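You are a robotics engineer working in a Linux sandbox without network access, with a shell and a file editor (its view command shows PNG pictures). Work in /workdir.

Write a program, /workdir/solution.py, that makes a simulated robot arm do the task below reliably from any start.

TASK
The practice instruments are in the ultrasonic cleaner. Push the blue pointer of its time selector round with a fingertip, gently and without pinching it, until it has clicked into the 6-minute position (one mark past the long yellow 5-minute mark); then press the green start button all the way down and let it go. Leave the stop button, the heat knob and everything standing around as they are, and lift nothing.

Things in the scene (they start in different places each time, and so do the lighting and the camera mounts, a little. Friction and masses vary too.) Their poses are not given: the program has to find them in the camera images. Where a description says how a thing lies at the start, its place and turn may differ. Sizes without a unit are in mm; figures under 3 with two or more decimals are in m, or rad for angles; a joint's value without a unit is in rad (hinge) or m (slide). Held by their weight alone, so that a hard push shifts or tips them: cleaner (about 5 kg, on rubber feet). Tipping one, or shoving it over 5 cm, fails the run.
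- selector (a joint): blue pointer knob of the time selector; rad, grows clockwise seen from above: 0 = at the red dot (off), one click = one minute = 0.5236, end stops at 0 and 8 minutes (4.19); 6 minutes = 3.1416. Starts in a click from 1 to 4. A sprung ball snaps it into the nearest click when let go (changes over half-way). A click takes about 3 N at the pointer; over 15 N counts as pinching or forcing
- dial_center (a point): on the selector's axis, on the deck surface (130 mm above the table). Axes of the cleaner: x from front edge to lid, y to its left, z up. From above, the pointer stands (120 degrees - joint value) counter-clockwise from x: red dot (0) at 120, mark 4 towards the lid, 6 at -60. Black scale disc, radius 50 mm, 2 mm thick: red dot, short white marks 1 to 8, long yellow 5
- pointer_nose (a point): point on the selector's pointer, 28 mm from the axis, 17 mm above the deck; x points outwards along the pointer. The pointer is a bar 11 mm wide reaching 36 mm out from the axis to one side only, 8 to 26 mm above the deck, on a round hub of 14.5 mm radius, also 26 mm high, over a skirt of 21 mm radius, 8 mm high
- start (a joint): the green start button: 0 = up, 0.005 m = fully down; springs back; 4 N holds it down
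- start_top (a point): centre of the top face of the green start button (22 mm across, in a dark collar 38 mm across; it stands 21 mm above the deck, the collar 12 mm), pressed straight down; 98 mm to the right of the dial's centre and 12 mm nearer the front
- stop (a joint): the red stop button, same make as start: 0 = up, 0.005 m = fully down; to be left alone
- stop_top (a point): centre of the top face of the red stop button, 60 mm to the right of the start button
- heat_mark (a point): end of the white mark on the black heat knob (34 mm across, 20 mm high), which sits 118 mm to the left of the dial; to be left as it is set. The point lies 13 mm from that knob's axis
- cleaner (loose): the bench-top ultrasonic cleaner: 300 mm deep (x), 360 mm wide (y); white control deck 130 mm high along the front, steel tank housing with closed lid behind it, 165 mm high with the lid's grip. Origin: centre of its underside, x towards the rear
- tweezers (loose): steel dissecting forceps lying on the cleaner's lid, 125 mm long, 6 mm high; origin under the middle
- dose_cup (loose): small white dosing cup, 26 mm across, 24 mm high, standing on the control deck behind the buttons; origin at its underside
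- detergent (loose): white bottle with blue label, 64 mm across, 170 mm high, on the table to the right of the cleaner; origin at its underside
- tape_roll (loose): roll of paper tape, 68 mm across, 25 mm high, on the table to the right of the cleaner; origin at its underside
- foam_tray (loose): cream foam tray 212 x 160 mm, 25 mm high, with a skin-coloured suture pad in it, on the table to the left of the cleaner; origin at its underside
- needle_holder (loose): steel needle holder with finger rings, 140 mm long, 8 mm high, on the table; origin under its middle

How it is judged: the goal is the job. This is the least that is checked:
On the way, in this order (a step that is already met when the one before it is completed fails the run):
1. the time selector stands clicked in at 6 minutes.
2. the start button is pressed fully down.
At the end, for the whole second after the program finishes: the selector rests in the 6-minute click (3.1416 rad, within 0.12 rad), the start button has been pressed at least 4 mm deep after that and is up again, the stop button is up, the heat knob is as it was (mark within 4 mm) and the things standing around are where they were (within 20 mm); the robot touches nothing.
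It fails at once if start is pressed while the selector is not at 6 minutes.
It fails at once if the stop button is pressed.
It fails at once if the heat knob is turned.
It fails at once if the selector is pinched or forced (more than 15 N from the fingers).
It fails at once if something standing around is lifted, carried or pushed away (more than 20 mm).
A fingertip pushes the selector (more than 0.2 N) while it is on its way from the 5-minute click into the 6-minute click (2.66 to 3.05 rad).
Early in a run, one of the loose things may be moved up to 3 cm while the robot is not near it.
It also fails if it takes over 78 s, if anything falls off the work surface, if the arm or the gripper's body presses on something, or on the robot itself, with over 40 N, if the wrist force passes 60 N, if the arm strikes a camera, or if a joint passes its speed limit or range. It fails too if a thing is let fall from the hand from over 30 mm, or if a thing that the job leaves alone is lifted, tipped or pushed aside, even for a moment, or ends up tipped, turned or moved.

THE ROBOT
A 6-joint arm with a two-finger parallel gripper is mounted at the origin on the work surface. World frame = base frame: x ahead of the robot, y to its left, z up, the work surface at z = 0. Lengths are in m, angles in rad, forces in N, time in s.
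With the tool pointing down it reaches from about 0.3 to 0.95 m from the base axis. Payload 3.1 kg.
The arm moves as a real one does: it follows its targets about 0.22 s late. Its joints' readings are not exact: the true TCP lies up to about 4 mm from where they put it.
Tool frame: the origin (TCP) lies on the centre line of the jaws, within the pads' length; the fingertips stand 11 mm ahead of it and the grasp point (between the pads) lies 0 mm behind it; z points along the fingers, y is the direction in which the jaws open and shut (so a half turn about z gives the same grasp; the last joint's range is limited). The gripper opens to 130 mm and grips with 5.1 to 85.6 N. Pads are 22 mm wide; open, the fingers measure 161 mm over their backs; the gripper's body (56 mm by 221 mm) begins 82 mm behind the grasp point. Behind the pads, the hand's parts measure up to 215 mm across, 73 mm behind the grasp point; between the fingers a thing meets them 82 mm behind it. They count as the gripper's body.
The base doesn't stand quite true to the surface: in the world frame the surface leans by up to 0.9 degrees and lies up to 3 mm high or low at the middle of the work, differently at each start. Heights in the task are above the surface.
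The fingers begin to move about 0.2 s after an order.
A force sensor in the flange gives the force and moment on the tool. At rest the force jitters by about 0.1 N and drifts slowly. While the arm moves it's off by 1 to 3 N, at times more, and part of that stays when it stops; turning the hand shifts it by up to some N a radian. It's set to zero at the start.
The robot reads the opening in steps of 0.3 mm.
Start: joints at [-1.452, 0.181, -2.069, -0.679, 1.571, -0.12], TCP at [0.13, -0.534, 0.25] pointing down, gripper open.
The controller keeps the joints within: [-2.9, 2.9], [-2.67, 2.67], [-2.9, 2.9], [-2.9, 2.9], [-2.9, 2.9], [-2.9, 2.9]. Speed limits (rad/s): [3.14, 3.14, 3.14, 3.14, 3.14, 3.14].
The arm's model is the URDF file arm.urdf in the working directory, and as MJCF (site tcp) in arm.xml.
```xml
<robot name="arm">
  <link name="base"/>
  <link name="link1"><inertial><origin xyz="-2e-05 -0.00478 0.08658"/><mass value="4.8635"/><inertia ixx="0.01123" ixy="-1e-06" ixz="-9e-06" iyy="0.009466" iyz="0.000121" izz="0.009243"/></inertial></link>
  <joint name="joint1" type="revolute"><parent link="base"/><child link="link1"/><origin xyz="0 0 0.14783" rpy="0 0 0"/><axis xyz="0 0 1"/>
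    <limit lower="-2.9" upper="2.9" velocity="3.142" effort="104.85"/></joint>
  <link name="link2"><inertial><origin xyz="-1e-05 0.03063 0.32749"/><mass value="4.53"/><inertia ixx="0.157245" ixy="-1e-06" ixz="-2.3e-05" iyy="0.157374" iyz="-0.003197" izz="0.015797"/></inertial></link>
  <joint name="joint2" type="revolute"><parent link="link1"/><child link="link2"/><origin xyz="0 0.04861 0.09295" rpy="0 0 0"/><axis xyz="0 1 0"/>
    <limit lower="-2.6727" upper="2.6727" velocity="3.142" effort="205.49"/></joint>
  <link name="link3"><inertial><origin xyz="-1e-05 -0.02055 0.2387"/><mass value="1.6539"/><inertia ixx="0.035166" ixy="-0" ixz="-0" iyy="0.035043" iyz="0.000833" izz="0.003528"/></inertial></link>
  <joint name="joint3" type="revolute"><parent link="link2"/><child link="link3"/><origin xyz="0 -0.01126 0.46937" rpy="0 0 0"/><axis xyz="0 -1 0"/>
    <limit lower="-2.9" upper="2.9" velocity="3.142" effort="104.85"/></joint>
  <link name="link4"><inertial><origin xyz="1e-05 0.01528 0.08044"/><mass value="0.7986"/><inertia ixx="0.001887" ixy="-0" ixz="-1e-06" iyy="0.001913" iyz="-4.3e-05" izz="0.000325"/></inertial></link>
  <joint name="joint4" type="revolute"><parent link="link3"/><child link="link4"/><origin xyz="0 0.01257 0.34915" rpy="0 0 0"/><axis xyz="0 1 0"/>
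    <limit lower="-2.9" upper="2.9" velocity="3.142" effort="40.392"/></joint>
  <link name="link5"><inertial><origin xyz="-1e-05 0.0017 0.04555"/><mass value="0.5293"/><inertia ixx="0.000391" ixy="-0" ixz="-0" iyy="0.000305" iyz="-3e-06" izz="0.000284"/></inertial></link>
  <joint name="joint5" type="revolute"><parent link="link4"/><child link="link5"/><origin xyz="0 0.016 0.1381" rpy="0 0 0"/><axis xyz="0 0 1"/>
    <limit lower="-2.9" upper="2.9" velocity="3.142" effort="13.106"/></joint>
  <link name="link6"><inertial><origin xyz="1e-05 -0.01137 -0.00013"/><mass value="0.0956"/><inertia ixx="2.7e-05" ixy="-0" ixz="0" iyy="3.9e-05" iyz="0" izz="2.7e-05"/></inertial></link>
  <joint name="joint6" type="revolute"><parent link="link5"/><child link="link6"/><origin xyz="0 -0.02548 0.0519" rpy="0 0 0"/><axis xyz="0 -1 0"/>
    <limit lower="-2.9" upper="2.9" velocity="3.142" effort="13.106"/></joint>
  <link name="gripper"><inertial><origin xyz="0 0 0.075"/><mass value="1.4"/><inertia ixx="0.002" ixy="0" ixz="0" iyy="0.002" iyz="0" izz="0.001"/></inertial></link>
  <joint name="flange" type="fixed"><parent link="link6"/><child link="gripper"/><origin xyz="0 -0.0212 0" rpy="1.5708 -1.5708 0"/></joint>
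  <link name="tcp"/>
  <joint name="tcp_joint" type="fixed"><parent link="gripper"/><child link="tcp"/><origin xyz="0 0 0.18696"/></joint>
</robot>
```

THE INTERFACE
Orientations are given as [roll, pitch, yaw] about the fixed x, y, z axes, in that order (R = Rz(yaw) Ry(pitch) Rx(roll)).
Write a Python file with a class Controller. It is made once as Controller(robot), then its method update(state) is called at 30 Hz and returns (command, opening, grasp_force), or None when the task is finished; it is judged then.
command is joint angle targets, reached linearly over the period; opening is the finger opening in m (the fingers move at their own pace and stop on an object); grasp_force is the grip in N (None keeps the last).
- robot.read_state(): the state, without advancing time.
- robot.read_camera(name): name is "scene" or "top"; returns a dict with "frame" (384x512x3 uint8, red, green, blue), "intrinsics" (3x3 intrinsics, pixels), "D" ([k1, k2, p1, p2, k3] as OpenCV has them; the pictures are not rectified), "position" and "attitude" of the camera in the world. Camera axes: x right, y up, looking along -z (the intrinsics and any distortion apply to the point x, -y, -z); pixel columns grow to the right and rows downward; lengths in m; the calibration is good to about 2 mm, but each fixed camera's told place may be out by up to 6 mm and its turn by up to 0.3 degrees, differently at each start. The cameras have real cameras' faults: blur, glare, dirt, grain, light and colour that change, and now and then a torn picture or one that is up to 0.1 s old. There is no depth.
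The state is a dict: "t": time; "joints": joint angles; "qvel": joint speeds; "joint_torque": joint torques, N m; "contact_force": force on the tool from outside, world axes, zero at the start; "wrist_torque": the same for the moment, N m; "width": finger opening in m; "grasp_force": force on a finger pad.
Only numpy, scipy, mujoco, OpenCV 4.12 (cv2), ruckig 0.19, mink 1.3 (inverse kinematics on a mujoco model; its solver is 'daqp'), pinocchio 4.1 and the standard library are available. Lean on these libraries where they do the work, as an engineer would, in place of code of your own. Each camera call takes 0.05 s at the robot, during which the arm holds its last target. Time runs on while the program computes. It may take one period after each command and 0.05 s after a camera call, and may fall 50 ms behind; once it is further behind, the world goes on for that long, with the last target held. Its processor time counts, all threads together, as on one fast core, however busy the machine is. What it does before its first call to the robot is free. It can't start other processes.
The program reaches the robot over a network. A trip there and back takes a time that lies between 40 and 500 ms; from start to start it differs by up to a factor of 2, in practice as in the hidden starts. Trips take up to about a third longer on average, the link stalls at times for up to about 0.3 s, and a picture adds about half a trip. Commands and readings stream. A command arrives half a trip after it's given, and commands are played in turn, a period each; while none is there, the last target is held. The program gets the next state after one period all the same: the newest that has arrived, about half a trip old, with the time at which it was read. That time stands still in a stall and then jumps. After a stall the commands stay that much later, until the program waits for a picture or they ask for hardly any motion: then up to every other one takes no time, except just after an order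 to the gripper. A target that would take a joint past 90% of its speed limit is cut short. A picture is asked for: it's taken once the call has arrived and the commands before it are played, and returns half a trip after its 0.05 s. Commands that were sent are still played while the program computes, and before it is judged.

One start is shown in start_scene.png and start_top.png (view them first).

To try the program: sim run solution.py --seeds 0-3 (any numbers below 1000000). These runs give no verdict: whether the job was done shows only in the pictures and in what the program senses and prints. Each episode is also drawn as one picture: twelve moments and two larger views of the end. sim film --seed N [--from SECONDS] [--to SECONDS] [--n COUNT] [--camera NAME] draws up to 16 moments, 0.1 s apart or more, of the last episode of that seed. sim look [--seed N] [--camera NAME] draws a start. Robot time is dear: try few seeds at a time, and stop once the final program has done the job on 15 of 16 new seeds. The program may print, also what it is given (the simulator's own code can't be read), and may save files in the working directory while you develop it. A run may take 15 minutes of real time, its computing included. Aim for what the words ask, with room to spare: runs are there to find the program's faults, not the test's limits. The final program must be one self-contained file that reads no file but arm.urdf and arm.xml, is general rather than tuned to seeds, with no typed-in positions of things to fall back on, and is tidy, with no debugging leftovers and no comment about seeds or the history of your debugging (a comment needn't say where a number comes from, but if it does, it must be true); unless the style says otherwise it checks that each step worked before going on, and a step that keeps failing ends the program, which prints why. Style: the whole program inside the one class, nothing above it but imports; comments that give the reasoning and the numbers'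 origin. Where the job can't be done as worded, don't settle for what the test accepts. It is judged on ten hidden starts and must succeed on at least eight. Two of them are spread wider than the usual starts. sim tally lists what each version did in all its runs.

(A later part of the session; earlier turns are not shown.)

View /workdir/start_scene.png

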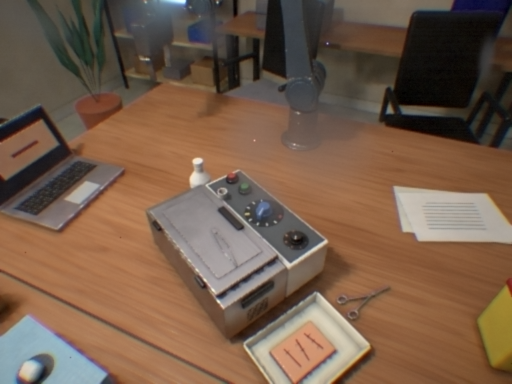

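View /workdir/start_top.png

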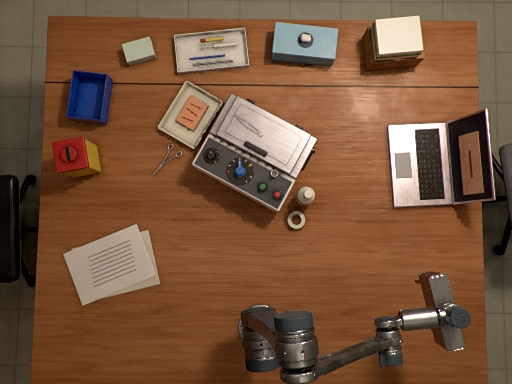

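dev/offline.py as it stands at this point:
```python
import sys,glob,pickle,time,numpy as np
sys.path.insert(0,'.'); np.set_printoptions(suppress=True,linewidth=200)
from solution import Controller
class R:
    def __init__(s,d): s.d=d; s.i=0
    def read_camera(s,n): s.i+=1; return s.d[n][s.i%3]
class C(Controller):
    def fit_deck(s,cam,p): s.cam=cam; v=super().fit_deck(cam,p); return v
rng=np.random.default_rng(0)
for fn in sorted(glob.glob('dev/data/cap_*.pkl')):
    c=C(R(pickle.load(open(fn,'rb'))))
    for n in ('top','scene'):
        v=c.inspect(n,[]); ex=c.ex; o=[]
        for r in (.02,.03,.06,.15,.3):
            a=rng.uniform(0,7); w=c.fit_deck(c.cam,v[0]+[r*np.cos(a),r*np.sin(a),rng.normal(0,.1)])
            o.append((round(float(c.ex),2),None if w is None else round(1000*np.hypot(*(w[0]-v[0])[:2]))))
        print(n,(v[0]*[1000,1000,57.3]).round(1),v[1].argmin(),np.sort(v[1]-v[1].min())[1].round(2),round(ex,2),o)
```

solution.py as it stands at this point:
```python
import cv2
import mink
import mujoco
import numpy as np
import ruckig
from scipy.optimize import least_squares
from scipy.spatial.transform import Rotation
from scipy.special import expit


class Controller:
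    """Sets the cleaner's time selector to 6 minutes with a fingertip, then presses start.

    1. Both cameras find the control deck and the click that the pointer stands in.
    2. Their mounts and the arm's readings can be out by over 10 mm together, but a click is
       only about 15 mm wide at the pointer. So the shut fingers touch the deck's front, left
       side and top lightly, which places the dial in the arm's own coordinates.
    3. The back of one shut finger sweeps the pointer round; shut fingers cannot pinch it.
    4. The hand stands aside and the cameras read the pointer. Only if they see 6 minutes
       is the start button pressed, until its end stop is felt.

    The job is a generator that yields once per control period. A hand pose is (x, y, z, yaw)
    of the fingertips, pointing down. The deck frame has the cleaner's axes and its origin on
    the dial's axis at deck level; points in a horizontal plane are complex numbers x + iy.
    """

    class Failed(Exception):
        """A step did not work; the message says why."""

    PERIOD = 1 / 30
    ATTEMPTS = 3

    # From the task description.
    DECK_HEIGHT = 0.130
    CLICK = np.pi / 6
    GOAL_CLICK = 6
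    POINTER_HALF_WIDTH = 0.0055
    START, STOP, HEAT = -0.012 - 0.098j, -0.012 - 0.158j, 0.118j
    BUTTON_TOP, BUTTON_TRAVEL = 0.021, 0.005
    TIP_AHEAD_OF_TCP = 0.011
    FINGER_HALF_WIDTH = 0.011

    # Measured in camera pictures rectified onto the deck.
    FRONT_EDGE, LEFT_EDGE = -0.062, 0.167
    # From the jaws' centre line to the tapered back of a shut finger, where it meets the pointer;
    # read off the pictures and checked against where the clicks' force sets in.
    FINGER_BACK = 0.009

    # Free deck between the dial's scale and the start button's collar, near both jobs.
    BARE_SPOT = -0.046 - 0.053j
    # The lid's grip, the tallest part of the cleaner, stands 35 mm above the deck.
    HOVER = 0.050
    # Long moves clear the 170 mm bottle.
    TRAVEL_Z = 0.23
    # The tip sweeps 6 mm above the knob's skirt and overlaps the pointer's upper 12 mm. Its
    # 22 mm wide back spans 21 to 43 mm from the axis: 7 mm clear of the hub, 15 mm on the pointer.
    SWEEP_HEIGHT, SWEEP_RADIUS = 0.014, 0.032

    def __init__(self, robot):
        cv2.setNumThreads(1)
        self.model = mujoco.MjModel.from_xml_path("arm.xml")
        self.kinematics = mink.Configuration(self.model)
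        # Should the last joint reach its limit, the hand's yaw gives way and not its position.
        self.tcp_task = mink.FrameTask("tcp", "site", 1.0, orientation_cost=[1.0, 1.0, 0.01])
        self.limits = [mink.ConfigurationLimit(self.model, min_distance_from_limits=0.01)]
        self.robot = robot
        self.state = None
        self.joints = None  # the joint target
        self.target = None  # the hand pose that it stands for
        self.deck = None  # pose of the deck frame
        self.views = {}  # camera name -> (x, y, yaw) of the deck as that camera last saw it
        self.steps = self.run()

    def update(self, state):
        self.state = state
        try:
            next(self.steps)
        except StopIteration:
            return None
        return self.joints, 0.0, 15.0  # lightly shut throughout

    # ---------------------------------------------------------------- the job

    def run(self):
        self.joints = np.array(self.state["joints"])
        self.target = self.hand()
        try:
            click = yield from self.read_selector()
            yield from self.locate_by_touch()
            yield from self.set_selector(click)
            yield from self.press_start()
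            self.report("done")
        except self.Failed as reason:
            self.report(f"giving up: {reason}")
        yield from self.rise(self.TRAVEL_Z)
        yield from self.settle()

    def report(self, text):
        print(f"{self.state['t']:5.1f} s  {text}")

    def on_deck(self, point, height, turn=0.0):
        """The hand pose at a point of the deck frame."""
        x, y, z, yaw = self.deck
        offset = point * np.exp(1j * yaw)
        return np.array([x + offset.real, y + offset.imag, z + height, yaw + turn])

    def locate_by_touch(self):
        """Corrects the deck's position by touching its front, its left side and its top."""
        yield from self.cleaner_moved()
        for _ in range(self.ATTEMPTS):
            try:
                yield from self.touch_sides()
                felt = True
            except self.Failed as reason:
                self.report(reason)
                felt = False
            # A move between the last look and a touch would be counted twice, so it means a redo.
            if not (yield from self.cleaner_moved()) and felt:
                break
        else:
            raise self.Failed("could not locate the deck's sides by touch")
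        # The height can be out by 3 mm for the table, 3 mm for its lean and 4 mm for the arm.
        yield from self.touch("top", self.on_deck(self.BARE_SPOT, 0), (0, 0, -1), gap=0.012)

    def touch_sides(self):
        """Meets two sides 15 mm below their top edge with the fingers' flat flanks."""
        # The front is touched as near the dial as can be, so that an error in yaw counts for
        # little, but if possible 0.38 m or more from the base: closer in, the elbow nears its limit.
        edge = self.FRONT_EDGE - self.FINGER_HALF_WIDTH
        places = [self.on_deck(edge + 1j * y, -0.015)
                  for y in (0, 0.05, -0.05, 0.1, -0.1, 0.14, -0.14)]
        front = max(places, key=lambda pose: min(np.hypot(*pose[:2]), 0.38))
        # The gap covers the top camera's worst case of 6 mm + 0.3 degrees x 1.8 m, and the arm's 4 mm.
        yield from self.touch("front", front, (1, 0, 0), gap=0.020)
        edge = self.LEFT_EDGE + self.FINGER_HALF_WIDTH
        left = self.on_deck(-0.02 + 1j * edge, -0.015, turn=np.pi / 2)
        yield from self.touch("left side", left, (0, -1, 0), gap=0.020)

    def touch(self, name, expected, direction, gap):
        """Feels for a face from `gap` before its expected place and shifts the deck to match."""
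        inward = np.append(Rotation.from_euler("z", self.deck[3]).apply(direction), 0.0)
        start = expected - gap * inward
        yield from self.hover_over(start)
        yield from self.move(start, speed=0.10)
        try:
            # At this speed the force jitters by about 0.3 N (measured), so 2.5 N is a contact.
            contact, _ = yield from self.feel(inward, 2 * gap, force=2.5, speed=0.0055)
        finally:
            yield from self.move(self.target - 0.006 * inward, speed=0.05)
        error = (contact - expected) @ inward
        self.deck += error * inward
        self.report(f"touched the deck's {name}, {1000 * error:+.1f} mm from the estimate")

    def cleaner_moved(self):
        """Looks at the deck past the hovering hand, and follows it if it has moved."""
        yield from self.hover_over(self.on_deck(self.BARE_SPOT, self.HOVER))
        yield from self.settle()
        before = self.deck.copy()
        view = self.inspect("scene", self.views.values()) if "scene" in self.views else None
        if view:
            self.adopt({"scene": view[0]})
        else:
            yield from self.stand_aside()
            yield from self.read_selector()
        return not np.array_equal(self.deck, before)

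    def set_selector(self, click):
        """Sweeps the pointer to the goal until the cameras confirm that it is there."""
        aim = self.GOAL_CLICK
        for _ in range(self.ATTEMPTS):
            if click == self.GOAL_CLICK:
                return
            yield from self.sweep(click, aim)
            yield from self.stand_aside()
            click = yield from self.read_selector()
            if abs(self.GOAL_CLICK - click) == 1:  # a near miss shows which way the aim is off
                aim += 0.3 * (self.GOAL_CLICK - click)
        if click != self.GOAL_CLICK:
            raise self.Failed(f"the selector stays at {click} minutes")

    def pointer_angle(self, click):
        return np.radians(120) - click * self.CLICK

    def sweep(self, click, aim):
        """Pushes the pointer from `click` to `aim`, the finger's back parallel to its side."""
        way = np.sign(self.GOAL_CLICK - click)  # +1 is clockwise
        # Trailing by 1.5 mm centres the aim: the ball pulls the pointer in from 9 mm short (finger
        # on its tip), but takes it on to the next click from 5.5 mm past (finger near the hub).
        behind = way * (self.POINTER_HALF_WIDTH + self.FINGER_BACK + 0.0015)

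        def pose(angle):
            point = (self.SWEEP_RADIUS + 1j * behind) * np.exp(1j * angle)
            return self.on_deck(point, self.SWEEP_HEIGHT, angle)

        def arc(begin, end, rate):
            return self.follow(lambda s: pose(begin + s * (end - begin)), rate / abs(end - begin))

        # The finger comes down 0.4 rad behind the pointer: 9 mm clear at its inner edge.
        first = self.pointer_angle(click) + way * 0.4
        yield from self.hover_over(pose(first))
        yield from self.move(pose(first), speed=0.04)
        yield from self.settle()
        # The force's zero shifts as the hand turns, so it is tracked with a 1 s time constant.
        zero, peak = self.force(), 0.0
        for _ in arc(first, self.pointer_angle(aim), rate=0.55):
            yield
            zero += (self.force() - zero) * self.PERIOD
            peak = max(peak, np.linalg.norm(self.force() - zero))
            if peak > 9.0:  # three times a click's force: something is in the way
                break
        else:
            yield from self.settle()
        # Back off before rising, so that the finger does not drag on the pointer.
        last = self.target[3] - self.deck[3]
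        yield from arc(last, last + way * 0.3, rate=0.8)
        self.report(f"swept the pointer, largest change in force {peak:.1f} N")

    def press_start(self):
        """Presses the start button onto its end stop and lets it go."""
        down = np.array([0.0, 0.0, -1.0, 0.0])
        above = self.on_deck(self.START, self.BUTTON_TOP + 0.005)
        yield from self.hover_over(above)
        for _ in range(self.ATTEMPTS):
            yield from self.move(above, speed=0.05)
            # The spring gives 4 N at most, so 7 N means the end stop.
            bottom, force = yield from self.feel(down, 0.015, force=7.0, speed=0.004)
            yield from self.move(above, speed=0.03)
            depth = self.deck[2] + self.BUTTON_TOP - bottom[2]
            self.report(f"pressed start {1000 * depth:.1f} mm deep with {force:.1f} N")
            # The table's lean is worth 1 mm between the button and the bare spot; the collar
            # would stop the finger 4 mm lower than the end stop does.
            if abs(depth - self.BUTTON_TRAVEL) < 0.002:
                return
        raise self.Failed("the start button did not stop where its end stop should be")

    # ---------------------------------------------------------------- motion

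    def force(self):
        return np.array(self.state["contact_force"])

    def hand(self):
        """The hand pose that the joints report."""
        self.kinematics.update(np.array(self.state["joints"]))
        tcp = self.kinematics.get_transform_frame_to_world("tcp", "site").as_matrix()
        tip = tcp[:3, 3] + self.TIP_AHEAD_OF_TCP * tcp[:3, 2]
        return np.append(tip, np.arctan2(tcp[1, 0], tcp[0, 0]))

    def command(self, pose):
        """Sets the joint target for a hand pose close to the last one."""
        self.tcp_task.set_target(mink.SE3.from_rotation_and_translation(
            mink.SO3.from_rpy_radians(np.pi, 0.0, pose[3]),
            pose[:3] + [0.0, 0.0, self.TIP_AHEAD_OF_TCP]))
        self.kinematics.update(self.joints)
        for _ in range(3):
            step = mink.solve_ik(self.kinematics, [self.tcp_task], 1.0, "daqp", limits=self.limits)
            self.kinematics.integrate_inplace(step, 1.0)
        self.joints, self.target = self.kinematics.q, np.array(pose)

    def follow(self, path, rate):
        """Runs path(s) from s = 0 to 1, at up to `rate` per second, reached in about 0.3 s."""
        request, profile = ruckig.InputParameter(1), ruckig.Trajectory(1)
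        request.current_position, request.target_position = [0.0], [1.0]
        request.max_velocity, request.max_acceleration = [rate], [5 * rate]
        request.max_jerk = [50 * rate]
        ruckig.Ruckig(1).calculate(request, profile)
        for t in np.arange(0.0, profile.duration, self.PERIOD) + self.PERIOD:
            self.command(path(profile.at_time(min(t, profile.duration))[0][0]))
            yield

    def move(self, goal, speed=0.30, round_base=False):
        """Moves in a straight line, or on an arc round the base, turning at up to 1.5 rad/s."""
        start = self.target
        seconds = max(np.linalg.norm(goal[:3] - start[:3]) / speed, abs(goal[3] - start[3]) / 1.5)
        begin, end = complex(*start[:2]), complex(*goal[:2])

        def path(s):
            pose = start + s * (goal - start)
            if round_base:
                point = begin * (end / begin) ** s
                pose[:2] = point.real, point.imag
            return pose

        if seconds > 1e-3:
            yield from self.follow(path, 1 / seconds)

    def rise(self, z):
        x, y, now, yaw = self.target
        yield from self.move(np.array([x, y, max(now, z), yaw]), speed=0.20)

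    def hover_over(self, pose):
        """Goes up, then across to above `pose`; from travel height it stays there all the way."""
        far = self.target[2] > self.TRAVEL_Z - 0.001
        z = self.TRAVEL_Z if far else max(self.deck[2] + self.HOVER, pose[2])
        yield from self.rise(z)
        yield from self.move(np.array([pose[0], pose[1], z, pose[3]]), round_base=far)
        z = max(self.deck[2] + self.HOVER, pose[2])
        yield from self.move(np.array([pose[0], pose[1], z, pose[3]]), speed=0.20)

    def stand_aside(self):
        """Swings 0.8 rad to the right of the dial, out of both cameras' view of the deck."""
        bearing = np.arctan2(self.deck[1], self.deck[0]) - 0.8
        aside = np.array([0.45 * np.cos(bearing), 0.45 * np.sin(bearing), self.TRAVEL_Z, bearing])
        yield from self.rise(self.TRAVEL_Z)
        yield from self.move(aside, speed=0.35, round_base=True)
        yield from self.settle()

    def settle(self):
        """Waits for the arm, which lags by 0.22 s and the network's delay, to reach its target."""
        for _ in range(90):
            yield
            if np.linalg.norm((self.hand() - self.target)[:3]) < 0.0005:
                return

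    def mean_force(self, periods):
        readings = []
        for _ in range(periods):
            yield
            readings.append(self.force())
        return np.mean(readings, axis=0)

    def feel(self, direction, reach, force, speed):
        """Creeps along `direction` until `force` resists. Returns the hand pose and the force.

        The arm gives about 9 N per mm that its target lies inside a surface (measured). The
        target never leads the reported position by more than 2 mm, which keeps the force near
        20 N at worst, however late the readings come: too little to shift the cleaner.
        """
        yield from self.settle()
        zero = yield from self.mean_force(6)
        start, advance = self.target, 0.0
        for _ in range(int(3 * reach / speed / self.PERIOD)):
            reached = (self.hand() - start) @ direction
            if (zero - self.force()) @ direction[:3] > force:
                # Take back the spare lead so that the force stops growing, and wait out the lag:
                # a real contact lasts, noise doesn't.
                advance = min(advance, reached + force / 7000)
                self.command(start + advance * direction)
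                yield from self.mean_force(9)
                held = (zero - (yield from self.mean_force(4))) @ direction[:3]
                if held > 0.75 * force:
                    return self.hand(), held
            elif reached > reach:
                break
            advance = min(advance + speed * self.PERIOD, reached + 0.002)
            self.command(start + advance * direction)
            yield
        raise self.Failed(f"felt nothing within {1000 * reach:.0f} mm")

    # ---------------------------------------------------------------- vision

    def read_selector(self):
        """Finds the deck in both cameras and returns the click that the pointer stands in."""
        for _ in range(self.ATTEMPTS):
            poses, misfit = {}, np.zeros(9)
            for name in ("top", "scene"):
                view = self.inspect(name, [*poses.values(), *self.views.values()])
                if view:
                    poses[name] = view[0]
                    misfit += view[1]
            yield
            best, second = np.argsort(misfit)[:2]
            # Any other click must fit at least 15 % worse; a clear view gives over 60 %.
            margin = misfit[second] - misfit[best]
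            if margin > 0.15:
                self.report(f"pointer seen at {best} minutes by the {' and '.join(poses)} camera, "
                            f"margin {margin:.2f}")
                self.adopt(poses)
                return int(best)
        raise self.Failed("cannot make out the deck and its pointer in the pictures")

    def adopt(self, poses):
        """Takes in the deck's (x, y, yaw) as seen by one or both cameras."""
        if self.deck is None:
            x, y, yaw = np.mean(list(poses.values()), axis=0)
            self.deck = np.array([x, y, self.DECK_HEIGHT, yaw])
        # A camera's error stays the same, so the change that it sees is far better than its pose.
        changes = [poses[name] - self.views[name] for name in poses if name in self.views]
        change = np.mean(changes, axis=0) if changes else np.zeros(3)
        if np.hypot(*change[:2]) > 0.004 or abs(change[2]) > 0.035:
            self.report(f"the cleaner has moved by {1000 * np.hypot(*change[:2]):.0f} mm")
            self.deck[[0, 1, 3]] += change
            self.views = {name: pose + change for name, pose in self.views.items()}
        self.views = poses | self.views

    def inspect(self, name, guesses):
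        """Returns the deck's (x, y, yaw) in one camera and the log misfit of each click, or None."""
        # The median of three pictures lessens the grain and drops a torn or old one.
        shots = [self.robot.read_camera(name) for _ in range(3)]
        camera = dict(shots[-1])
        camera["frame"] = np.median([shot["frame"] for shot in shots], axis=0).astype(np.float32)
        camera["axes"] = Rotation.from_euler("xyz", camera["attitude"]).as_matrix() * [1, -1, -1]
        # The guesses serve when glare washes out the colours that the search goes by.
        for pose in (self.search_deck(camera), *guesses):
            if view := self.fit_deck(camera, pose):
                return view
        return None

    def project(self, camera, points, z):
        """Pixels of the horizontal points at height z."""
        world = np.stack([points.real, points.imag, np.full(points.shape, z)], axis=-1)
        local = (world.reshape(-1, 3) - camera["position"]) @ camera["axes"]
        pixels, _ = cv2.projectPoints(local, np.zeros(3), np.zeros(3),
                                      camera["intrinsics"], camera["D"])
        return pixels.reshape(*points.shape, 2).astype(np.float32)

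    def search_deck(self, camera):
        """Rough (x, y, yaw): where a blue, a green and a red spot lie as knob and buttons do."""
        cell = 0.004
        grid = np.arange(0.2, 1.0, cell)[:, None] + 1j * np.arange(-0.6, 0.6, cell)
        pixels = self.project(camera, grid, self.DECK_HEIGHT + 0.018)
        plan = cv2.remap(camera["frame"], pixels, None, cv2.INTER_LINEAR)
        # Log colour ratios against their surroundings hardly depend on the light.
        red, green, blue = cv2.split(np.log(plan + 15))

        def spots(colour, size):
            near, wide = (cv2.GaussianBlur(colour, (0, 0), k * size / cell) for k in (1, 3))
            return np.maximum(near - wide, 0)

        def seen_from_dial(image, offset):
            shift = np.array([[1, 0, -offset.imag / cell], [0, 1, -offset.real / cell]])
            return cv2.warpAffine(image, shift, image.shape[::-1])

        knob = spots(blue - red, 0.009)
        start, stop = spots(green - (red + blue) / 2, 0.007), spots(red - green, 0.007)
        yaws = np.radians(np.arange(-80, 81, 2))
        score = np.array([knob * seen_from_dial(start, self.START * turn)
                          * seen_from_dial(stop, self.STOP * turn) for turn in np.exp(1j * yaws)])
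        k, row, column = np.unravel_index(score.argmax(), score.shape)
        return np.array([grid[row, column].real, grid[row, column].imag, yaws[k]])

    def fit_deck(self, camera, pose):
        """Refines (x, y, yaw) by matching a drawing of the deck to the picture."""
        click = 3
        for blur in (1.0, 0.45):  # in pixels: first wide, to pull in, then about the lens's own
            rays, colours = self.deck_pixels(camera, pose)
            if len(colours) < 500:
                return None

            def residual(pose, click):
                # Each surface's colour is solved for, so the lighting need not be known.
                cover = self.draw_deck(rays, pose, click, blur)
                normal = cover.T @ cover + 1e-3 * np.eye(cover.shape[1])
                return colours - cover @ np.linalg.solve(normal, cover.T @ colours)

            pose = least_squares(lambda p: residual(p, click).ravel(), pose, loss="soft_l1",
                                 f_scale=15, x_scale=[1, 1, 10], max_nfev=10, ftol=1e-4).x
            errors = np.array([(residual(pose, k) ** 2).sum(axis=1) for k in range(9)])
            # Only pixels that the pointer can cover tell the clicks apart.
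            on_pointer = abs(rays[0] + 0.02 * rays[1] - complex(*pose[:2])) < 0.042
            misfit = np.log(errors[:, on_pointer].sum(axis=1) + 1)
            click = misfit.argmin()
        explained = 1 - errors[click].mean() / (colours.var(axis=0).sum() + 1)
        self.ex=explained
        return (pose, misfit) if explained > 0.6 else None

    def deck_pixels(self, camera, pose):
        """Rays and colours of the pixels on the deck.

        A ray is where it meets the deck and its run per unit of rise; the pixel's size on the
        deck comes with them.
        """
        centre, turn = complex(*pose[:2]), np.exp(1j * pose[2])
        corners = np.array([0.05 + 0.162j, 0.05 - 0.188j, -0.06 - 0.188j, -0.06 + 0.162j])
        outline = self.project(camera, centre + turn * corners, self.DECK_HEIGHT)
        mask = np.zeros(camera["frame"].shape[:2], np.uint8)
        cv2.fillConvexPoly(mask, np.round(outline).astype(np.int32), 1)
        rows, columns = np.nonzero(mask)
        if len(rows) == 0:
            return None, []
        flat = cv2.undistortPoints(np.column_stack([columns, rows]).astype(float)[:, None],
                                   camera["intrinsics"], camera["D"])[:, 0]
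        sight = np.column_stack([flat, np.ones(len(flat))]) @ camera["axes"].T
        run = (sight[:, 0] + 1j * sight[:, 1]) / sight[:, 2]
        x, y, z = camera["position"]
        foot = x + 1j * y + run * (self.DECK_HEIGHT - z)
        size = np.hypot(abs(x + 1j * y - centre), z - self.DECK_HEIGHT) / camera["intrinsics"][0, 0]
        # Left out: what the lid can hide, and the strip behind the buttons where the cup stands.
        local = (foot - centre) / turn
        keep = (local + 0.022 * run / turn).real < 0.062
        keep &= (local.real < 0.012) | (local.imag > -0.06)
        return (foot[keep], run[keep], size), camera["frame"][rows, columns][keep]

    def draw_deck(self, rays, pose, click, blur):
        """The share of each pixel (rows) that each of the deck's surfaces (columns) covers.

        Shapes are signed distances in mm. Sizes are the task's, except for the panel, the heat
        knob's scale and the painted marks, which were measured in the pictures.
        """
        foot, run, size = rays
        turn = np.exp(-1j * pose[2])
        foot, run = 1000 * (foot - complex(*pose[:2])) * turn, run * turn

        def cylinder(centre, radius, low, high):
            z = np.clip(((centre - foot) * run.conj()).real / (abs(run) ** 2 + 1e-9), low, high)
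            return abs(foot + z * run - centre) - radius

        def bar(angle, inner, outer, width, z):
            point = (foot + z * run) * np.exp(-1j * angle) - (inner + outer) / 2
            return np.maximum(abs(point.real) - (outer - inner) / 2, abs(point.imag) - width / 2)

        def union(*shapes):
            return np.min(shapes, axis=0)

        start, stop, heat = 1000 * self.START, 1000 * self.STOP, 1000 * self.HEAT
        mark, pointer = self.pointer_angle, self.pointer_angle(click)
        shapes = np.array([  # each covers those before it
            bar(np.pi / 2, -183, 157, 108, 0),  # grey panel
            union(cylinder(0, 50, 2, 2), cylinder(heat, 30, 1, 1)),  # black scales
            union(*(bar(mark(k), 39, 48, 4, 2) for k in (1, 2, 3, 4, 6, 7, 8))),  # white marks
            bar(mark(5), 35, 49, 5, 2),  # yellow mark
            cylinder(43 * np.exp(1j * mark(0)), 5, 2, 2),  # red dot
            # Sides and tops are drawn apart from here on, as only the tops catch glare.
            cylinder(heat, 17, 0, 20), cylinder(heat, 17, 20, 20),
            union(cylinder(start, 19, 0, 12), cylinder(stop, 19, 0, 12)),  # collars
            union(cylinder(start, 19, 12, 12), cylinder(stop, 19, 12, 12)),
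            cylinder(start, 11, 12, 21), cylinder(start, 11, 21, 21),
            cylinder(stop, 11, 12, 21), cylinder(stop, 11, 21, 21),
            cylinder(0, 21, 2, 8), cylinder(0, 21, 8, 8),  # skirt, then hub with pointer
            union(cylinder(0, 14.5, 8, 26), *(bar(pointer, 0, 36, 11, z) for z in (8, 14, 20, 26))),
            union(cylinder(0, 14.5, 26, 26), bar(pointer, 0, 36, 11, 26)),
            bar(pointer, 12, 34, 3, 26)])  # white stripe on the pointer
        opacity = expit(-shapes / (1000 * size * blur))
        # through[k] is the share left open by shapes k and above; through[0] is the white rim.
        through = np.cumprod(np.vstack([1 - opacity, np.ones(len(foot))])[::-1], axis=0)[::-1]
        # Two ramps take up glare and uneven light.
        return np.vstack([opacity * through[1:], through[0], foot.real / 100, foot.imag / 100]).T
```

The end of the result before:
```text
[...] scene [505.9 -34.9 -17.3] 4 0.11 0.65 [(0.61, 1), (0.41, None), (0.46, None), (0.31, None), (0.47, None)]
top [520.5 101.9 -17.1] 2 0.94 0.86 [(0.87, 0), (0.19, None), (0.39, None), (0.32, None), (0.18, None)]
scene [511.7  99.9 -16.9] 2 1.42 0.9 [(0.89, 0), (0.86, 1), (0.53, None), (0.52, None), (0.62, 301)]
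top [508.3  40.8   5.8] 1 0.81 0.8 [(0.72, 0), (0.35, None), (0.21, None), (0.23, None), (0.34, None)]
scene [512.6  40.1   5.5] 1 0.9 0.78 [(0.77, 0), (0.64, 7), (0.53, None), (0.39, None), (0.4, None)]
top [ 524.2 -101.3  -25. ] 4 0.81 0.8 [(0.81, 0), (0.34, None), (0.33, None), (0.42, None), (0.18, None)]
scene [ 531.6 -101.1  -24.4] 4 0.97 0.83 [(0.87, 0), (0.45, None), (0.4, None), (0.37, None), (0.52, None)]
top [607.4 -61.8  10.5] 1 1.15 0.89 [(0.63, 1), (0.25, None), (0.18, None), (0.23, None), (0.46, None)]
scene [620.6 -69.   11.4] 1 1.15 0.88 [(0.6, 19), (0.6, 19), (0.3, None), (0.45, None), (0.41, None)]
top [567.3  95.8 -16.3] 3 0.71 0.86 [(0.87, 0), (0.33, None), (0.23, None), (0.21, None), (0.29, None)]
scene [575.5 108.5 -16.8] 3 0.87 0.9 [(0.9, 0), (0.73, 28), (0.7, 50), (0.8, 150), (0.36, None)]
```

```bash
cd /workdir; python - <<'E'
s=open('solution.py').read()
def rep(a,b):
    global s
    assert s.count(a)==1,a; s=s.replace(a,b)
rep("self.DECK_HEIGHT + 0.018)","self.DECK_HEIGHT + 0.013)  # half-way up the knob")
rep('''        click = 3
        for blur in (1.0, 0.45):  # in pixels: first wide, to pull in, then about the lens's own
            rays, colours = self.deck_pixels(camera, pose)
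            if len(colours) < 500:
                return None
''','''        click = 3
        # First a wide blur (in pixels) and mostly hue, which white glare leaves alone, to pull the
        # drawing in; then about the lens's own blur and more brightness, which is sharper.
        for blur, brightness in ((1.0, 0.05), (0.45, 0.2)):
            rays, colours = self.deck_pixels(camera, pose)
            if len(colours) < 500:
                return None
            colours = colours @ np.array([[brightness] * 3, [0.7, 0, -0.7], [-0.4, 0.8, -0.4]]).T
''')
rep("f_scale=15,","f_scale=10,")
rep('''        explained = 1 - errors[click].mean() / (colours.var(axis=0).sum() + 1)
        self.ex=explained
        return (pose, misfit) if explained > 0.6 else None''','''        # Only in the right place does one click stand out, by 35 % or more over the next best.
        best, second = np.sort(misfit)[:2]
        self.ex=second-best
        return (pose, misfit) if second - best > 0.3 else None''')
open('solution.py','w').write(s)
E
OMP_NUM_THREADS=1 OPENBLAS_NUM_THREADS=1 python dev/offline.py
```

```text
top [475.  204.6  24. ] 1 1.16 1.16 [(1.16, 0), (0.03, None), (0.03, None), (0.0, None), (0.03, None)]
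scene [479.5 211.8  23.9] 1 0.74 0.74 [(0.74, 0), (0.7, 1), (0.04, None), (0.0, None), (0.16, None)]
top [610.3   0.9   7.4] 1 1.16 1.16 [(1.16, 0), (1.16, 0), (0.02, None), (0.01, None), (0.04, None)]
scene [623.4  -8.    7.6] 1 0.8 0.8 [(0.78, 0), (0.8, 0), (0.06, None), (0.01, None), (0.0, None)]
top [544.5  96.2   1.7] 1 1.26 1.26 [(1.27, 0), (0.01, None), (0.0, None), (0.04, None), (0.0, None)]
scene [538.4 100.3   2.4] 1 0.7 0.7 [(0.69, 1), (0.73, 1), (0.03, None), (0.11, None), (0.14, None)]
top [527.8 178.8  -2.1] 2 0.79 0.79 [(0.76, 0), (0.75, 1), (0.02, None), (0.02, None), (0.07, None)]
scene [510.2 173.4  -1.4] 2 0.88 0.88 [(0.89, 0), (0.06, None), (0.05, None), (0.01, None), (0.01, None)]
top [569.9 -23.  -14.1] 2 0.78 0.78 [(0.81, 0), (0.75, 0), (0.08, None), (0.09, None), (0.01, None)]
scene [567.6 -26.3 -13.5] 2 0.67 0.67 [(0.67, 0), (0.68, 0), (0.05, None), (0.0, None), (0.06, None)]
top [448.2  70.4   3.4] 2 1.08 1.08 [(1.09, 0), (0.26, None), (0.01, None), (0.06, None), (0.02, None)]
scene [441.   74.    3.8] 2 0.58 0.58 [(0.6, 0), (0.11, None), (0.0, None), (0.0, None), (0.01, None)]
top [551.2 106.2 -23.9] 4 1.25 1.25 [(1.23, 0), (1.15, 0), (0.0, None), (0.01, None), (0.01, None)]
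scene [551.9 103.5 -23. ] 4 0.75 0.75 [(0.75, 0), (0.68, 1), (0.06, None), (0.05, None), (0.0, None)]
top [514.5  76.1   2.2] 1 0.98 0.98 [(0.96, 0), (0.02, None), (0.0, None), (0.01, None), (0.02, None)]
scene [516.4  79.2   2.7] 1 0.56 0.56 [(0.56, 0), (0.02, None), (0.12, None), (0.0, None), (0.02, None)]
top [572.3  19.1  -4.1] 2 0.88 0.88 [(0.87, 0), (0.15, None), (0.01, None), (0.02, None), (0.08, None)]
scene [573.8  16.1  -4.4] 2 0.63 0.63 [(0.62, 0), (0.09, None), (0.02, None), (0.0, None), (0.08, None)]
top [532.6  66.5 -11.1] 2 1.14 1.14 [(1.14, 0), (1.15, 0), (0.01, None), (0.02, None), (0.01, None)]
scene [533.8  68.6 -10.7] 2 0.93 0.93 [(0.9, 0), (1.0, 1), (0.02, None), (0.0, None), (0.0, None)]
top [477.2 -43.  -16.7] 4 1.06 1.06 [(1.08, 0), (0.21, None), (0.08, None), (0.0, None), (0.04, None)]
scene [486.5 -44.4 -16. ] 4 0.95 0.95 [(0.95, 0), (0.09, None), (0.0, None), (0.05, None), (0.03, None)]
top [520.5 101.9 -17. ] 2 1.04 1.04 [(1.05, 0), (1.09, 0), (0.06, None), (0.0, None), (0.02, None)]
scene [512.  100.1 -17. ] 2 1.01 1.01 [(1.05, 0), (1.09, 0), (0.2, None), (0.01, None), (0.14, None)]
top [508.5  40.7   5.7] 1 0.95 0.95 [(0.94, 0), (0.2, None), (0.01, None), (0.01, None), (0.02, None)]
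scene [512.7  40.    5.5] 1 0.83 0.83 [(0.81, 0), (0.42, 3), (0.13, None), (0.25, None), (0.04, None)]
top [ 524.2 -101.4  -25. ] 4 1.07 1.07 [(1.07, 0), (0.8, 2), (0.1, None), (0.12, None), (0.02, None)]
scene [ 531.9 -100.7  -24.5] 4 0.8 0.8 [(0.8, 0), (0.79, 0), (0.01, None), (0.01, None), (0.04, None)]
top [607.4 -61.8  10.5] 1 1.29 1.29 [(1.28, 0), (0.01, None), (0.04, None), (0.04, None), (0.04, None)]
scene [620.8 -68.7  11.4] 1 0.85 0.85 [(0.85, 0), (0.04, None), (0.02, None), (0.01, None), (0.07, None)]
top [567.3  95.6 -16.2] 3 0.89 0.89 [(0.89, 0), (0.88, 1), (0.0, None), (0.01, None), (0.08, None)]
scene [576.  109.1 -16.7] 3 0.35 0.35 [(0.3, 1), (0.14, None), (0.02, None), (0.08, None), (0.17, None)]
```

```bash
cd /workdir; python - <<'E'
s=open('solution.py').read()
def rep(a,b):
    global s
    assert s.count(a)==1,a; s=s.replace(a,b)
rep("(0.45, 0.2))","(0.45, 0.35))")
rep('''        # Only in the right place does one click stand out, by 35 % or more over the next best.
        best, second = np.sort(misfit)[:2]
        self.ex=second-best
        return (pose, misfit) if second - best > 0.3 else None''','''        hue, unexplained = colours[:, 1:], residual(pose, click)[:, 1:]
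        explained = 1 - unexplained.var(axis=0).sum() / (hue.var(axis=0).sum() + 1e-6)
        self.ex=explained; self.mg=np.sort(misfit)[1]-misfit.min(); self.p=pose
        return (pose, misfit) if explained > 0.0 else None''')
open('solution.py','w').write(s)
E
sed -i 's/o.append((round(float(c.ex),2),None/o.append((round(float(c.ex),2),round(float(c.mg),2),None/' dev/offline.py
OMP_NUM_THREADS=1 OPENBLAS_NUM_THREADS=1 python dev/offline.py
```

```text
top [474.9 204.6  24. ] 1 1.1 0.96 [(0.96, 1.1, 0), (0.37, 0.01, 15), (0.2, 0.02, 52), (0.69, 0.01, 148), (0.54, 0.05, 302)]
scene [479.  211.5  23.9] 1 0.79 0.87 [(0.88, 0.79, 0), (0.86, 0.78, 0), (0.52, 0.0, 59), (0.59, 0.01, 150), (0.66, 0.18, 289)]
top [610.3   0.9   7.4] 1 1.03 0.97 [(0.96, 1.03, 0), (0.94, 1.03, 0), (0.42, 0.01, 53), (0.49, 0.01, 139), (0.3, 0.03, 306)]
scene [623.4  -8.1   7.7] 1 1.02 0.86 [(0.87, 1.02, 0), (0.86, 1.0, 0), (0.78, 0.03, 41), (0.86, 0.02, 176), (0.34, 0.0, 297)]
top [544.4  96.2   1.7] 1 1.24 0.93 [(0.93, 1.25, 0), (0.58, 0.04, 17), (0.76, 0.0, 48), (0.61, 0.06, 144), (0.64, 0.0, 294)]
scene [538.1 100.    2.5] 1 0.81 0.82 [(0.82, 0.88, 0), (0.82, 0.89, 1), (0.73, 0.01, 55), (0.66, 0.11, 154), (0.43, 0.06, 305)]
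top [527.8 178.8  -2.2] 2 0.65 0.94 [(0.93, 0.65, 0), (0.92, 0.64, 1), (0.72, 0.01, 56), (0.68, 0.02, 138), (0.82, 0.1, 298)]
scene [510.1 173.4  -1.3] 2 1.24 0.78 [(0.8, 1.22, 0), (0.77, 0.11, 13), (0.79, 0.06, 45), (0.76, 0.05, 140), (0.1, 0.0, 301)]
top [569.9 -23.  -14.1] 2 0.64 0.95 [(0.95, 0.67, 0), (0.94, 0.63, 0), (0.86, 0.16, 63), (0.69, 0.09, 155), (0.66, 0.01, 308)]
scene [567.5 -26.3 -13.6] 2 0.82 0.86 [(0.86, 0.82, 0), (0.86, 0.82, 0), (0.26, 0.08, 57), (0.82, 0.0, 141), (0.42, 0.1, 312)]
top [448.1  70.5   3.5] 2 1.04 0.96 [(0.96, 1.05, 0), (0.33, 0.21, 31), (0.57, 0.02, 60), (0.85, 0.11, 162), (0.39, 0.01, 306)]
scene [440.5  73.9   3.8] 2 0.81 0.86 [(0.87, 0.87, 0), (0.66, 0.13, 13), (0.38, 0.02, 45), (0.72, 0.0, 129), (0.67, 0.02, 283)]
top [551.2 106.2 -23.9] 4 1.09 0.97 [(0.96, 1.06, 0), (0.95, 0.99, 0), (0.67, 0.04, 48), (0.42, 0.01, 139), (0.49, 0.0, 304)]
scene [551.8 103.4 -22.9] 4 0.94 0.83 [(0.83, 0.93, 0), (0.83, 0.84, 1), (0.76, 0.03, 52), (0.53, 0.06, 150), (0.38, 0.0, 279)]
top [514.5  76.1   2.2] 1 0.9 0.93 [(0.93, 0.88, 0), (0.25, 0.02, 23), (0.78, 0.0, 47), (0.28, 0.01, 140), (0.66, 0.02, 309)]
scene [516.3  79.2   2.7] 1 0.65 0.86 [(0.85, 0.65, 0), (0.76, 0.02, 10), (0.61, 0.09, 49), (0.5, 0.0, 131), (0.73, 0.0, 311)]
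top [572.2  19.3  -4.1] 2 0.78 0.95 [(0.95, 0.78, 0), (0.68, 0.09, 22), (0.21, 0.01, 53), (0.74, 0.03, 145), (0.39, 0.09, 302)]
scene [573.7  16.1  -4.4] 2 0.9 0.88 [(0.88, 0.86, 0), (0.86, 0.08, 7), (0.11, 0.01, 59), (0.73, 0.02, 135), (0.71, 0.1, 303)]
top [532.5  66.5 -11.1] 2 1.1 0.95 [(0.95, 1.1, 0), (0.95, 1.1, 0), (0.23, 0.06, 49), (0.61, 0.02, 138), (0.81, 0.0, 303)]
scene [533.7  68.5 -10.6] 2 1.15 0.84 [(0.84, 1.1, 0), (0.91, 1.2, 0), (0.38, 0.01, 33), (0.25, 0.01, 134), (0.44, 0.01, 299)]
top [477.1 -42.9 -16.8] 4 0.98 0.94 [(0.93, 0.99, 0), (0.4, 0.13, 31), (0.45, 0.01, 46), (0.24, 0.0, 138), (0.57, 0.05, 277)]
scene [486.2 -44.5 -16. ] 4 1.06 0.87 [(0.87, 1.06, 0), (0.63, 0.09, 17), (0.45, 0.0, 71), (0.42, 0.06, 138), (0.45, 0.01, 301)]
top [520.5 101.9 -17. ] 2 0.97 0.93 [(0.93, 0.97, 0), (0.92, 1.03, 0), (0.28, 0.06, 63), (0.61, 0.01, 160), (0.84, 0.0, 305)]
scene [511.8 100.  -17. ] 2 1.25 0.84 [(0.84, 1.28, 0), (0.88, 1.32, 0), (0.61, 0.04, 19), (0.84, 0.06, 162), (0.58, 0.07, 290)]
top [508.5  40.7   5.7] 1 0.87 0.96 [(0.96, 0.86, 0), (0.38, 0.18, 22), (0.29, 0.0, 51), (0.63, 0.09, 149), (0.4, 0.02, 311)]
scene [512.3  40.1   5.5] 1 0.84 0.87 [(0.89, 0.86, 0), (0.86, 0.81, 2), (0.81, 0.11, 38), (0.46, 0.27, 154), (0.34, 0.01, 311)]
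top [ 524.2 -101.4  -25. ] 4 0.89 0.96 [(0.96, 0.89, 0), (0.94, 0.78, 2), (0.69, 0.11, 62), (0.81, 0.13, 146), (0.17, 0.02, 301)]
scene [ 531.8 -100.9  -24.5] 4 0.95 0.88 [(0.87, 0.93, 0), (0.87, 0.95, 0), (0.14, 0.01, 54), (0.26, 0.01, 143), (0.41, 0.05, 285)]
top [607.4 -61.8  10.5] 1 1.19 0.97 [(0.97, 1.18, 0), (0.48, 0.02, 28), (0.17, 0.04, 67), (0.63, 0.05, 129), (0.78, 0.06, 307)]
scene [620.7 -68.9  11.4] 1 1.03 0.88 [(0.88, 1.03, 0), (0.82, 0.03, 10), (0.81, 0.05, 54), (0.59, 0.03, 140), (0.63, 0.11, 325)]
top [567.3  95.8 -16.2] 3 0.76 0.94 [(0.94, 0.76, 0), (0.94, 0.8, 1), (0.57, 0.01, 52), (0.83, 0.03, 136), (0.7, 0.05, 287)]
scene [575.8 108.9 -16.8] 3 0.66 0.8 [(0.75, 0.53, 1), (0.63, 0.07, 18), (0.61, 0.01, 41), (0.61, 0.09, 148), (0.5, 0.1, 304)]
```

```bash
cd /workdir; python - <<'E'
s=open('solution.py').read()
def rep(a,b):
    global s
    assert s.count(a)==1,a; s=s.replace(a,b)
i=s.index("        hue, unexplained"); j=s.index("\n\n    def deck_pixels")
s=s[:i]+'''        # Only in the right place does one click stand out. Measured in log misfit, it leads by
        # over 0.5 there, and by less than 0.3 where the drawing has settled on something else.
        best, second = np.sort(misfit)[:2]
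        return (pose, misfit) if second - best > self.CLEAR_LEAD else None'''+s[j:]
rep('''        # Only in the right place does one click stand out. Measured in log misfit, it leads by
        # over 0.5 there, and by less than 0.3 where the drawing has settled on something else.
''','''        # Only in the right place does one click stand out.
''')
rep('''    # Free deck between''','''    # The best click's lead over the next, in log misfit. Measured: over 0.5 on the deck, under
    # 0.3 where the drawing of the deck has settled on something else.
    CLEAR_LEAD = 0.3

    # Free deck between''')
rep('''            # Any other click must fit at least 15 % worse; a clear view gives over 60 %.
            margin = misfit[second] - misfit[best]
            if margin > 0.15:
                self.report(f"pointer seen at {best} minutes by the {' and '.join(poses)} camera, "
                            f"margin {margin:.2f}")''','''            lead = misfit[second] - misfit[best]  # small if the cameras disagree
            if lead > self.CLEAR_LEAD:
                self.report(f"pointer seen at {best} minutes ({', '.join(poses)}; lead {lead:.2f})")''')
rep("where it meets the pointer;\n    # read off the pictures and checked against where the clicks' force sets in.\n    FINGER_BACK = 0.009\n\n","where it meets the pointer;\n    # read off the pictures and checked against where the clicks' force sets in.\n    FINGER_BACK = 0.009\n")
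open('solution.py','w').write(s)
E
cat > dev/reach.py <<'E'
import sys,numpy as np,itertools
sys.path.insert(0,'.')
from solution import Controller
class C(Controller):
    def report(s,t):
        if 'giving' in str(t): print(t)
    def inspect(s,n,g):
        m=np.ones(9); m[s.k]=0; return s.true.copy(),m
    def sweep(s,c,a):
        yield from super().sweep(c,a); s.k=6
    def feel(s,d,reach,force,speed):
        p=s.target+d*(reach/2 if force<5 else .010); yield from s.move(p,speed); return p,force
for r,b,dl in itertools.product((.39,.43,.55,.75),(-.35,.55),(-45,0,35)):
    c=C(None); c.true=np.array([r*np.cos(b),r*np.sin(b),b+np.radians(dl)]); c.k=1
    q=np.array([-1.452,0.181,-2.069,-0.679,1.571,-0.12]); t=0; Q=[]; e=[]
    while True:
        o=c.update(dict(t=t,joints=q,contact_force=np.zeros(3)))
        if o is None: break
        q=o[0].copy(); Q.append(q); t+=1/30; c.state=dict(c.state,joints=q); h=c.hand()-c.target; e.append([np.linalg.norm(h[:3]),abs(np.angle(np.exp(1j*h[3])))])
    Q=np.array(Q); print(r,b,dl,'t %.0f'%t,'maxq',abs(Q).max(0).round(2),'v',(abs(np.diff(Q,axis=0)).max()*30).round(2),'err',(np.max(e,0)*[1000,57]).round(1))
E
python dev/reach.py
cat solution.py dev/wrap.py > dev/faults.py; cat >> dev/faults.py <<'E'
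B2=Controller
class Controller(B2):
    def __init__(s,robot):
        class Fake:
            n=0
            def read_camera(f,name):
                c=dict(robot.read_camera(name)); f.n+=1
                if f.n<=6: c['position']=c['position']+[.022,-.02,0]
                return c
        super().__init__(Fake()); s.first=True
    def sweep(s,click,aim):
        if s.first: aim=aim+(1 if s.deck[0]>.46 else -1); s.first=False
        yield from super().sweep(click,aim)
E
sim run dev/faults.py --seeds 5,12 || sim run dev/faults.py --seeds 5
```

```text
0.39 -0.35 -45 t 40 maxq [1.45 0.41 2.8  1.34 1.57 1.58] v 1.65 err [0. 0.]
0.39 -0.35 0 t 40 maxq [1.45 0.27 2.82 1.41 1.57 2.09] v 1.41 err [0. 0.]
0.39 -0.35 35 t 40 maxq [1.45 0.26 2.89 1.45 1.57 2.76] v 1.75 err [0. 0.]
0.39 0.55 -45 t 41 maxq [1.45 0.41 2.8  1.34 1.57 1.58] v 1.65 err [0. 0.]
0.39 0.55 0 t 41 maxq [1.45 0.27 2.82 1.41 1.57 2.09] v 1.41 err [0. 0.]
0.39 0.55 35 t 41 maxq [1.45 0.26 2.89 1.45 1.57 2.76] v 1.75 err [0. 0.]
0.43 -0.35 -45 t 40 maxq [1.45 0.46 2.71 1.35 1.57 1.6 ] v 1.6 err [0. 0.]
0.43 -0.35 0 t 40 maxq [1.45 0.31 2.72 1.35 1.57 2.08] v 1.42 err [0. 0.]
0.43 -0.35 35 t 40 maxq [1.45 0.26 2.8  1.4  1.57 2.74] v 1.43 err [0. 0.]
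0.43 0.55 -45 t 41 maxq [1.45 0.46 2.71 1.35 1.57 1.6 ] v 1.6 err [0. 0.]
0.43 0.55 0 t 42 maxq [1.45 0.31 2.72 1.35 1.57 2.08] v 1.42 err [0. 0.]
0.43 0.55 35 t 41 maxq [1.45 0.26 2.8  1.4  1.57 2.74] v 1.43 err [0. 0.]
0.55 -0.35 -45 t 41 maxq [1.45 0.62 2.41 1.18 1.57 1.65] v 1.44 err [0. 0.]
0.55 -0.35 0 t 41 maxq [1.45 0.44 2.48 1.22 1.57 2.05] v 1.39 err [0. 0.]
0.55 -0.35 35 t 41 maxq [1.45 0.43 2.51 1.24 1.57 2.7 ] v 1.41 err [0. 0.]
0.55 0.55 -45 t 42 maxq [1.45 0.62 2.41 1.18 1.57 1.65] v 1.44 err [0. 0.]
0.55 0.55 0 t 42 maxq [1.45 0.44 2.48 1.22 1.57 2.05] v 1.39 err [0. 0.]
0.55 0.55 35 t 42 maxq [1.45 0.43 2.51 1.24 1.57 2.7 ] v 1.41 err [0. 0.]
0.75 -0.35 -45 t 42 maxq [1.45 0.95 2.32 0.87 1.57 1.7 ] v 1.45 err [0. 0.]
0.75 -0.35 0 t 42 maxq [1.45 0.72 2.32 0.92 1.57 2.03] v 1.42 err [0. 0.]
0.75 -0.35 35 t 42 maxq [1.45 0.75 2.32 0.95 1.57 2.67] v 1.43 err [0. 0.]
0.75 0.55 -45 t 43 maxq [1.45 0.95 2.32 0.87 1.57 1.7 ] v 1.45 err [0. 0.]
0.75 0.55 0 t 43 maxq [1.45 0.72 2.32 0.92 1.57 2.03] v 1.42 err [0. 0.]
0.75 0.55 35 t 44 maxq [1.45 0.75 2.32 0.95 1.57 2.67] v 1.43 err [0. 0.]
seed 5: ran (63.99 s, 1.15 s of it while the program computed)
  peaks (forces smoothed over 0.04 s; joint_speed as a share of its limit): {'wrist_N': 19.33, 'joint_speed': 0.65}
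  printed:
         fit 0.0 top (array([573.2,  86.2, -23.9]), array([1.2 , 1.16, 1.16, 1.15, 0.  , 1.14, 1.09, 1.13, 1.13]))
         fit 0.0 scene (array([573.8,  83.4, -23. ]), array([1.33, 1.23, 0.98, 0.95, 0.  , 1.12, 1.28, 1.14, 1.03]))
      1.5 s  pointer seen at 4 minutes (top, scene; lead 2.10)
         fit 5.2 scene (array([551.8, 103.4, -23. ]), array([1.27, 1.17, 0.93, 0.89, 0.  , 1.04, 1.23, 1.11, 0.99]))
      5.2 s  the cleaner has moved by 30 mm
     13.0 s  touched the deck's front, -1.2 mm from the estimate
     21.7 s  touched the deck's left side, +0.3 mm from the estimate
         fit 24.7 scene (array([551.8, 103.4, -22.8]), array([1.3 , 1.19, 0.92, 0.88, 0.  , 1.03, 1.21, 1.08, 0.96]))
     30.4 s  touched the deck's top, +1.9 mm from the estimate
     38.3 s  swept the pointer, largest change in force 4.1 N
         fit 41.0 top (array([551.2, 106.2, -23.9]), array([1.22, 1.18, 1.18, 1.19, 1.17, 1.16, 1.15, 0.  , 1.14]))
         fit 41.0 scene (array([551.9, 103.5, -23. ]), array([1.02, 0.85, 0.62, 0.81, 0.89, 0.94, 0.74, 0.  , 0.74]))
     42.3 s  pointer seen at 7 minutes (top, scene; lead 1.80)
     49.6 s  swept the pointer, largest change in force 3.7 N
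         fit 52.3 top (array([551.3, 106.1, -23.9]), array([1.24, 1.2 , 1.2 , 1.21, 1.19, 1.2 , 0.  , 1.15, 1.17]))
         fit 52.3 scene (array([551.8, 103.4, -23. ]), array([1.1 , 0.95, 0.77, 0.94, 0.97, 0.83, 0.  , 0.67, 0.88]))
     53.6 s  pointer seen at 6 minutes (top, scene; lead 1.81)
     61.3 s  pressed start 6.0 mm deep with 16.3 N
     61.3 s  done
    /workdir/dev/data/run_1799223688356028512.pkl deck [550.2 104.9 128.1 -23.4]
seed 12: ran (67.23 s, 1.07 s of it while the program computed)
  peaks (forces smoothed over 0.04 s; joint_speed as a share of its limit): {'wrist_N': 18.66, 'joint_speed': 0.52}
  printed:
         fit 0.0 top (array([594.1,  -0.7,  -4.1]), array([0.83, 0.78, 0.  , 0.87, 0.9 , 0.9 , 0.92, 0.9 , 0.9 ]))
         fit 0.0 scene (array([595.8,  -3.9,  -4.3]), array([1.19, 1.17, 0.  , 0.9 , 0.96, 1.17, 1.15, 1.06, 0.9 ]))
      1.4 s  pointer seen at 2 minutes (top, scene; lead 1.78)
         fit 5.2 scene (array([573.6,  16.2,  -4.2]), array([1.27, 1.21, 0.  , 0.94, 1.02, 1.22, 1.18, 1.09, 0.93]))
      5.2 s  the cleaner has moved by 30 mm
     12.6 s  touched the deck's front, -4.4 mm from the estimate
     22.5 s  touched the deck's left side, +4.4 mm from the estimate
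         fit 25.1 scene (array([573.5,  16. ,  -4.2]), array([1.22, 1.18, 0.  , 0.91, 0.99, 1.19, 1.16, 1.07, 0.9 ]))
     30.6 s  touched the deck's top, -0.1 mm from the estimate
     41.5 s  swept the pointer, largest change in force 3.3 N
         fit 44.3 top (array([572.3,  19.4,  -4.1]), array([1.09, 1.06, 1.1 , 1.13, 1.14, 1.14, 1.15, 0.  , 1.12]))
         fit 44.3 scene (array([573.6,  16.3,  -4.3]), array([1.21, 1.13, 1.07, 0.98, 0.98, 1.22, 1.03, 0.  , 0.94]))
     45.7 s  pointer seen at 7 minutes (top, scene; lead 2.06)
     53.2 s  swept the pointer, largest change in force 4.1 N
         fit 55.9 top (array([572.1,  19.4,  -4.1]), array([1.  , 0.97, 1.01, 1.04, 1.04, 1.01, 0.  , 1.01, 1.04]))
         fit 55.9 scene (array([573.6,  16.3,  -4.3]), array([1.39, 1.33, 1.27, 1.19, 1.29, 1.19, 0.  , 0.94, 1.23]))
     57.3 s  pointer seen at 6 minutes (top, scene; lead 1.95)
     64.5 s  pressed start 4.6 mm deep with 15.6 N
     64.5 s  done
    /workdir/dev/data/run_1799223693937661215.pkl deck [568.1  13.7 130.1  -4.1]
seed 5 drawn, picture: /workdir/pics/film_21_5.png
seed 12 drawn, picture: /workdir/pics/film_21_12.png
2 run
```

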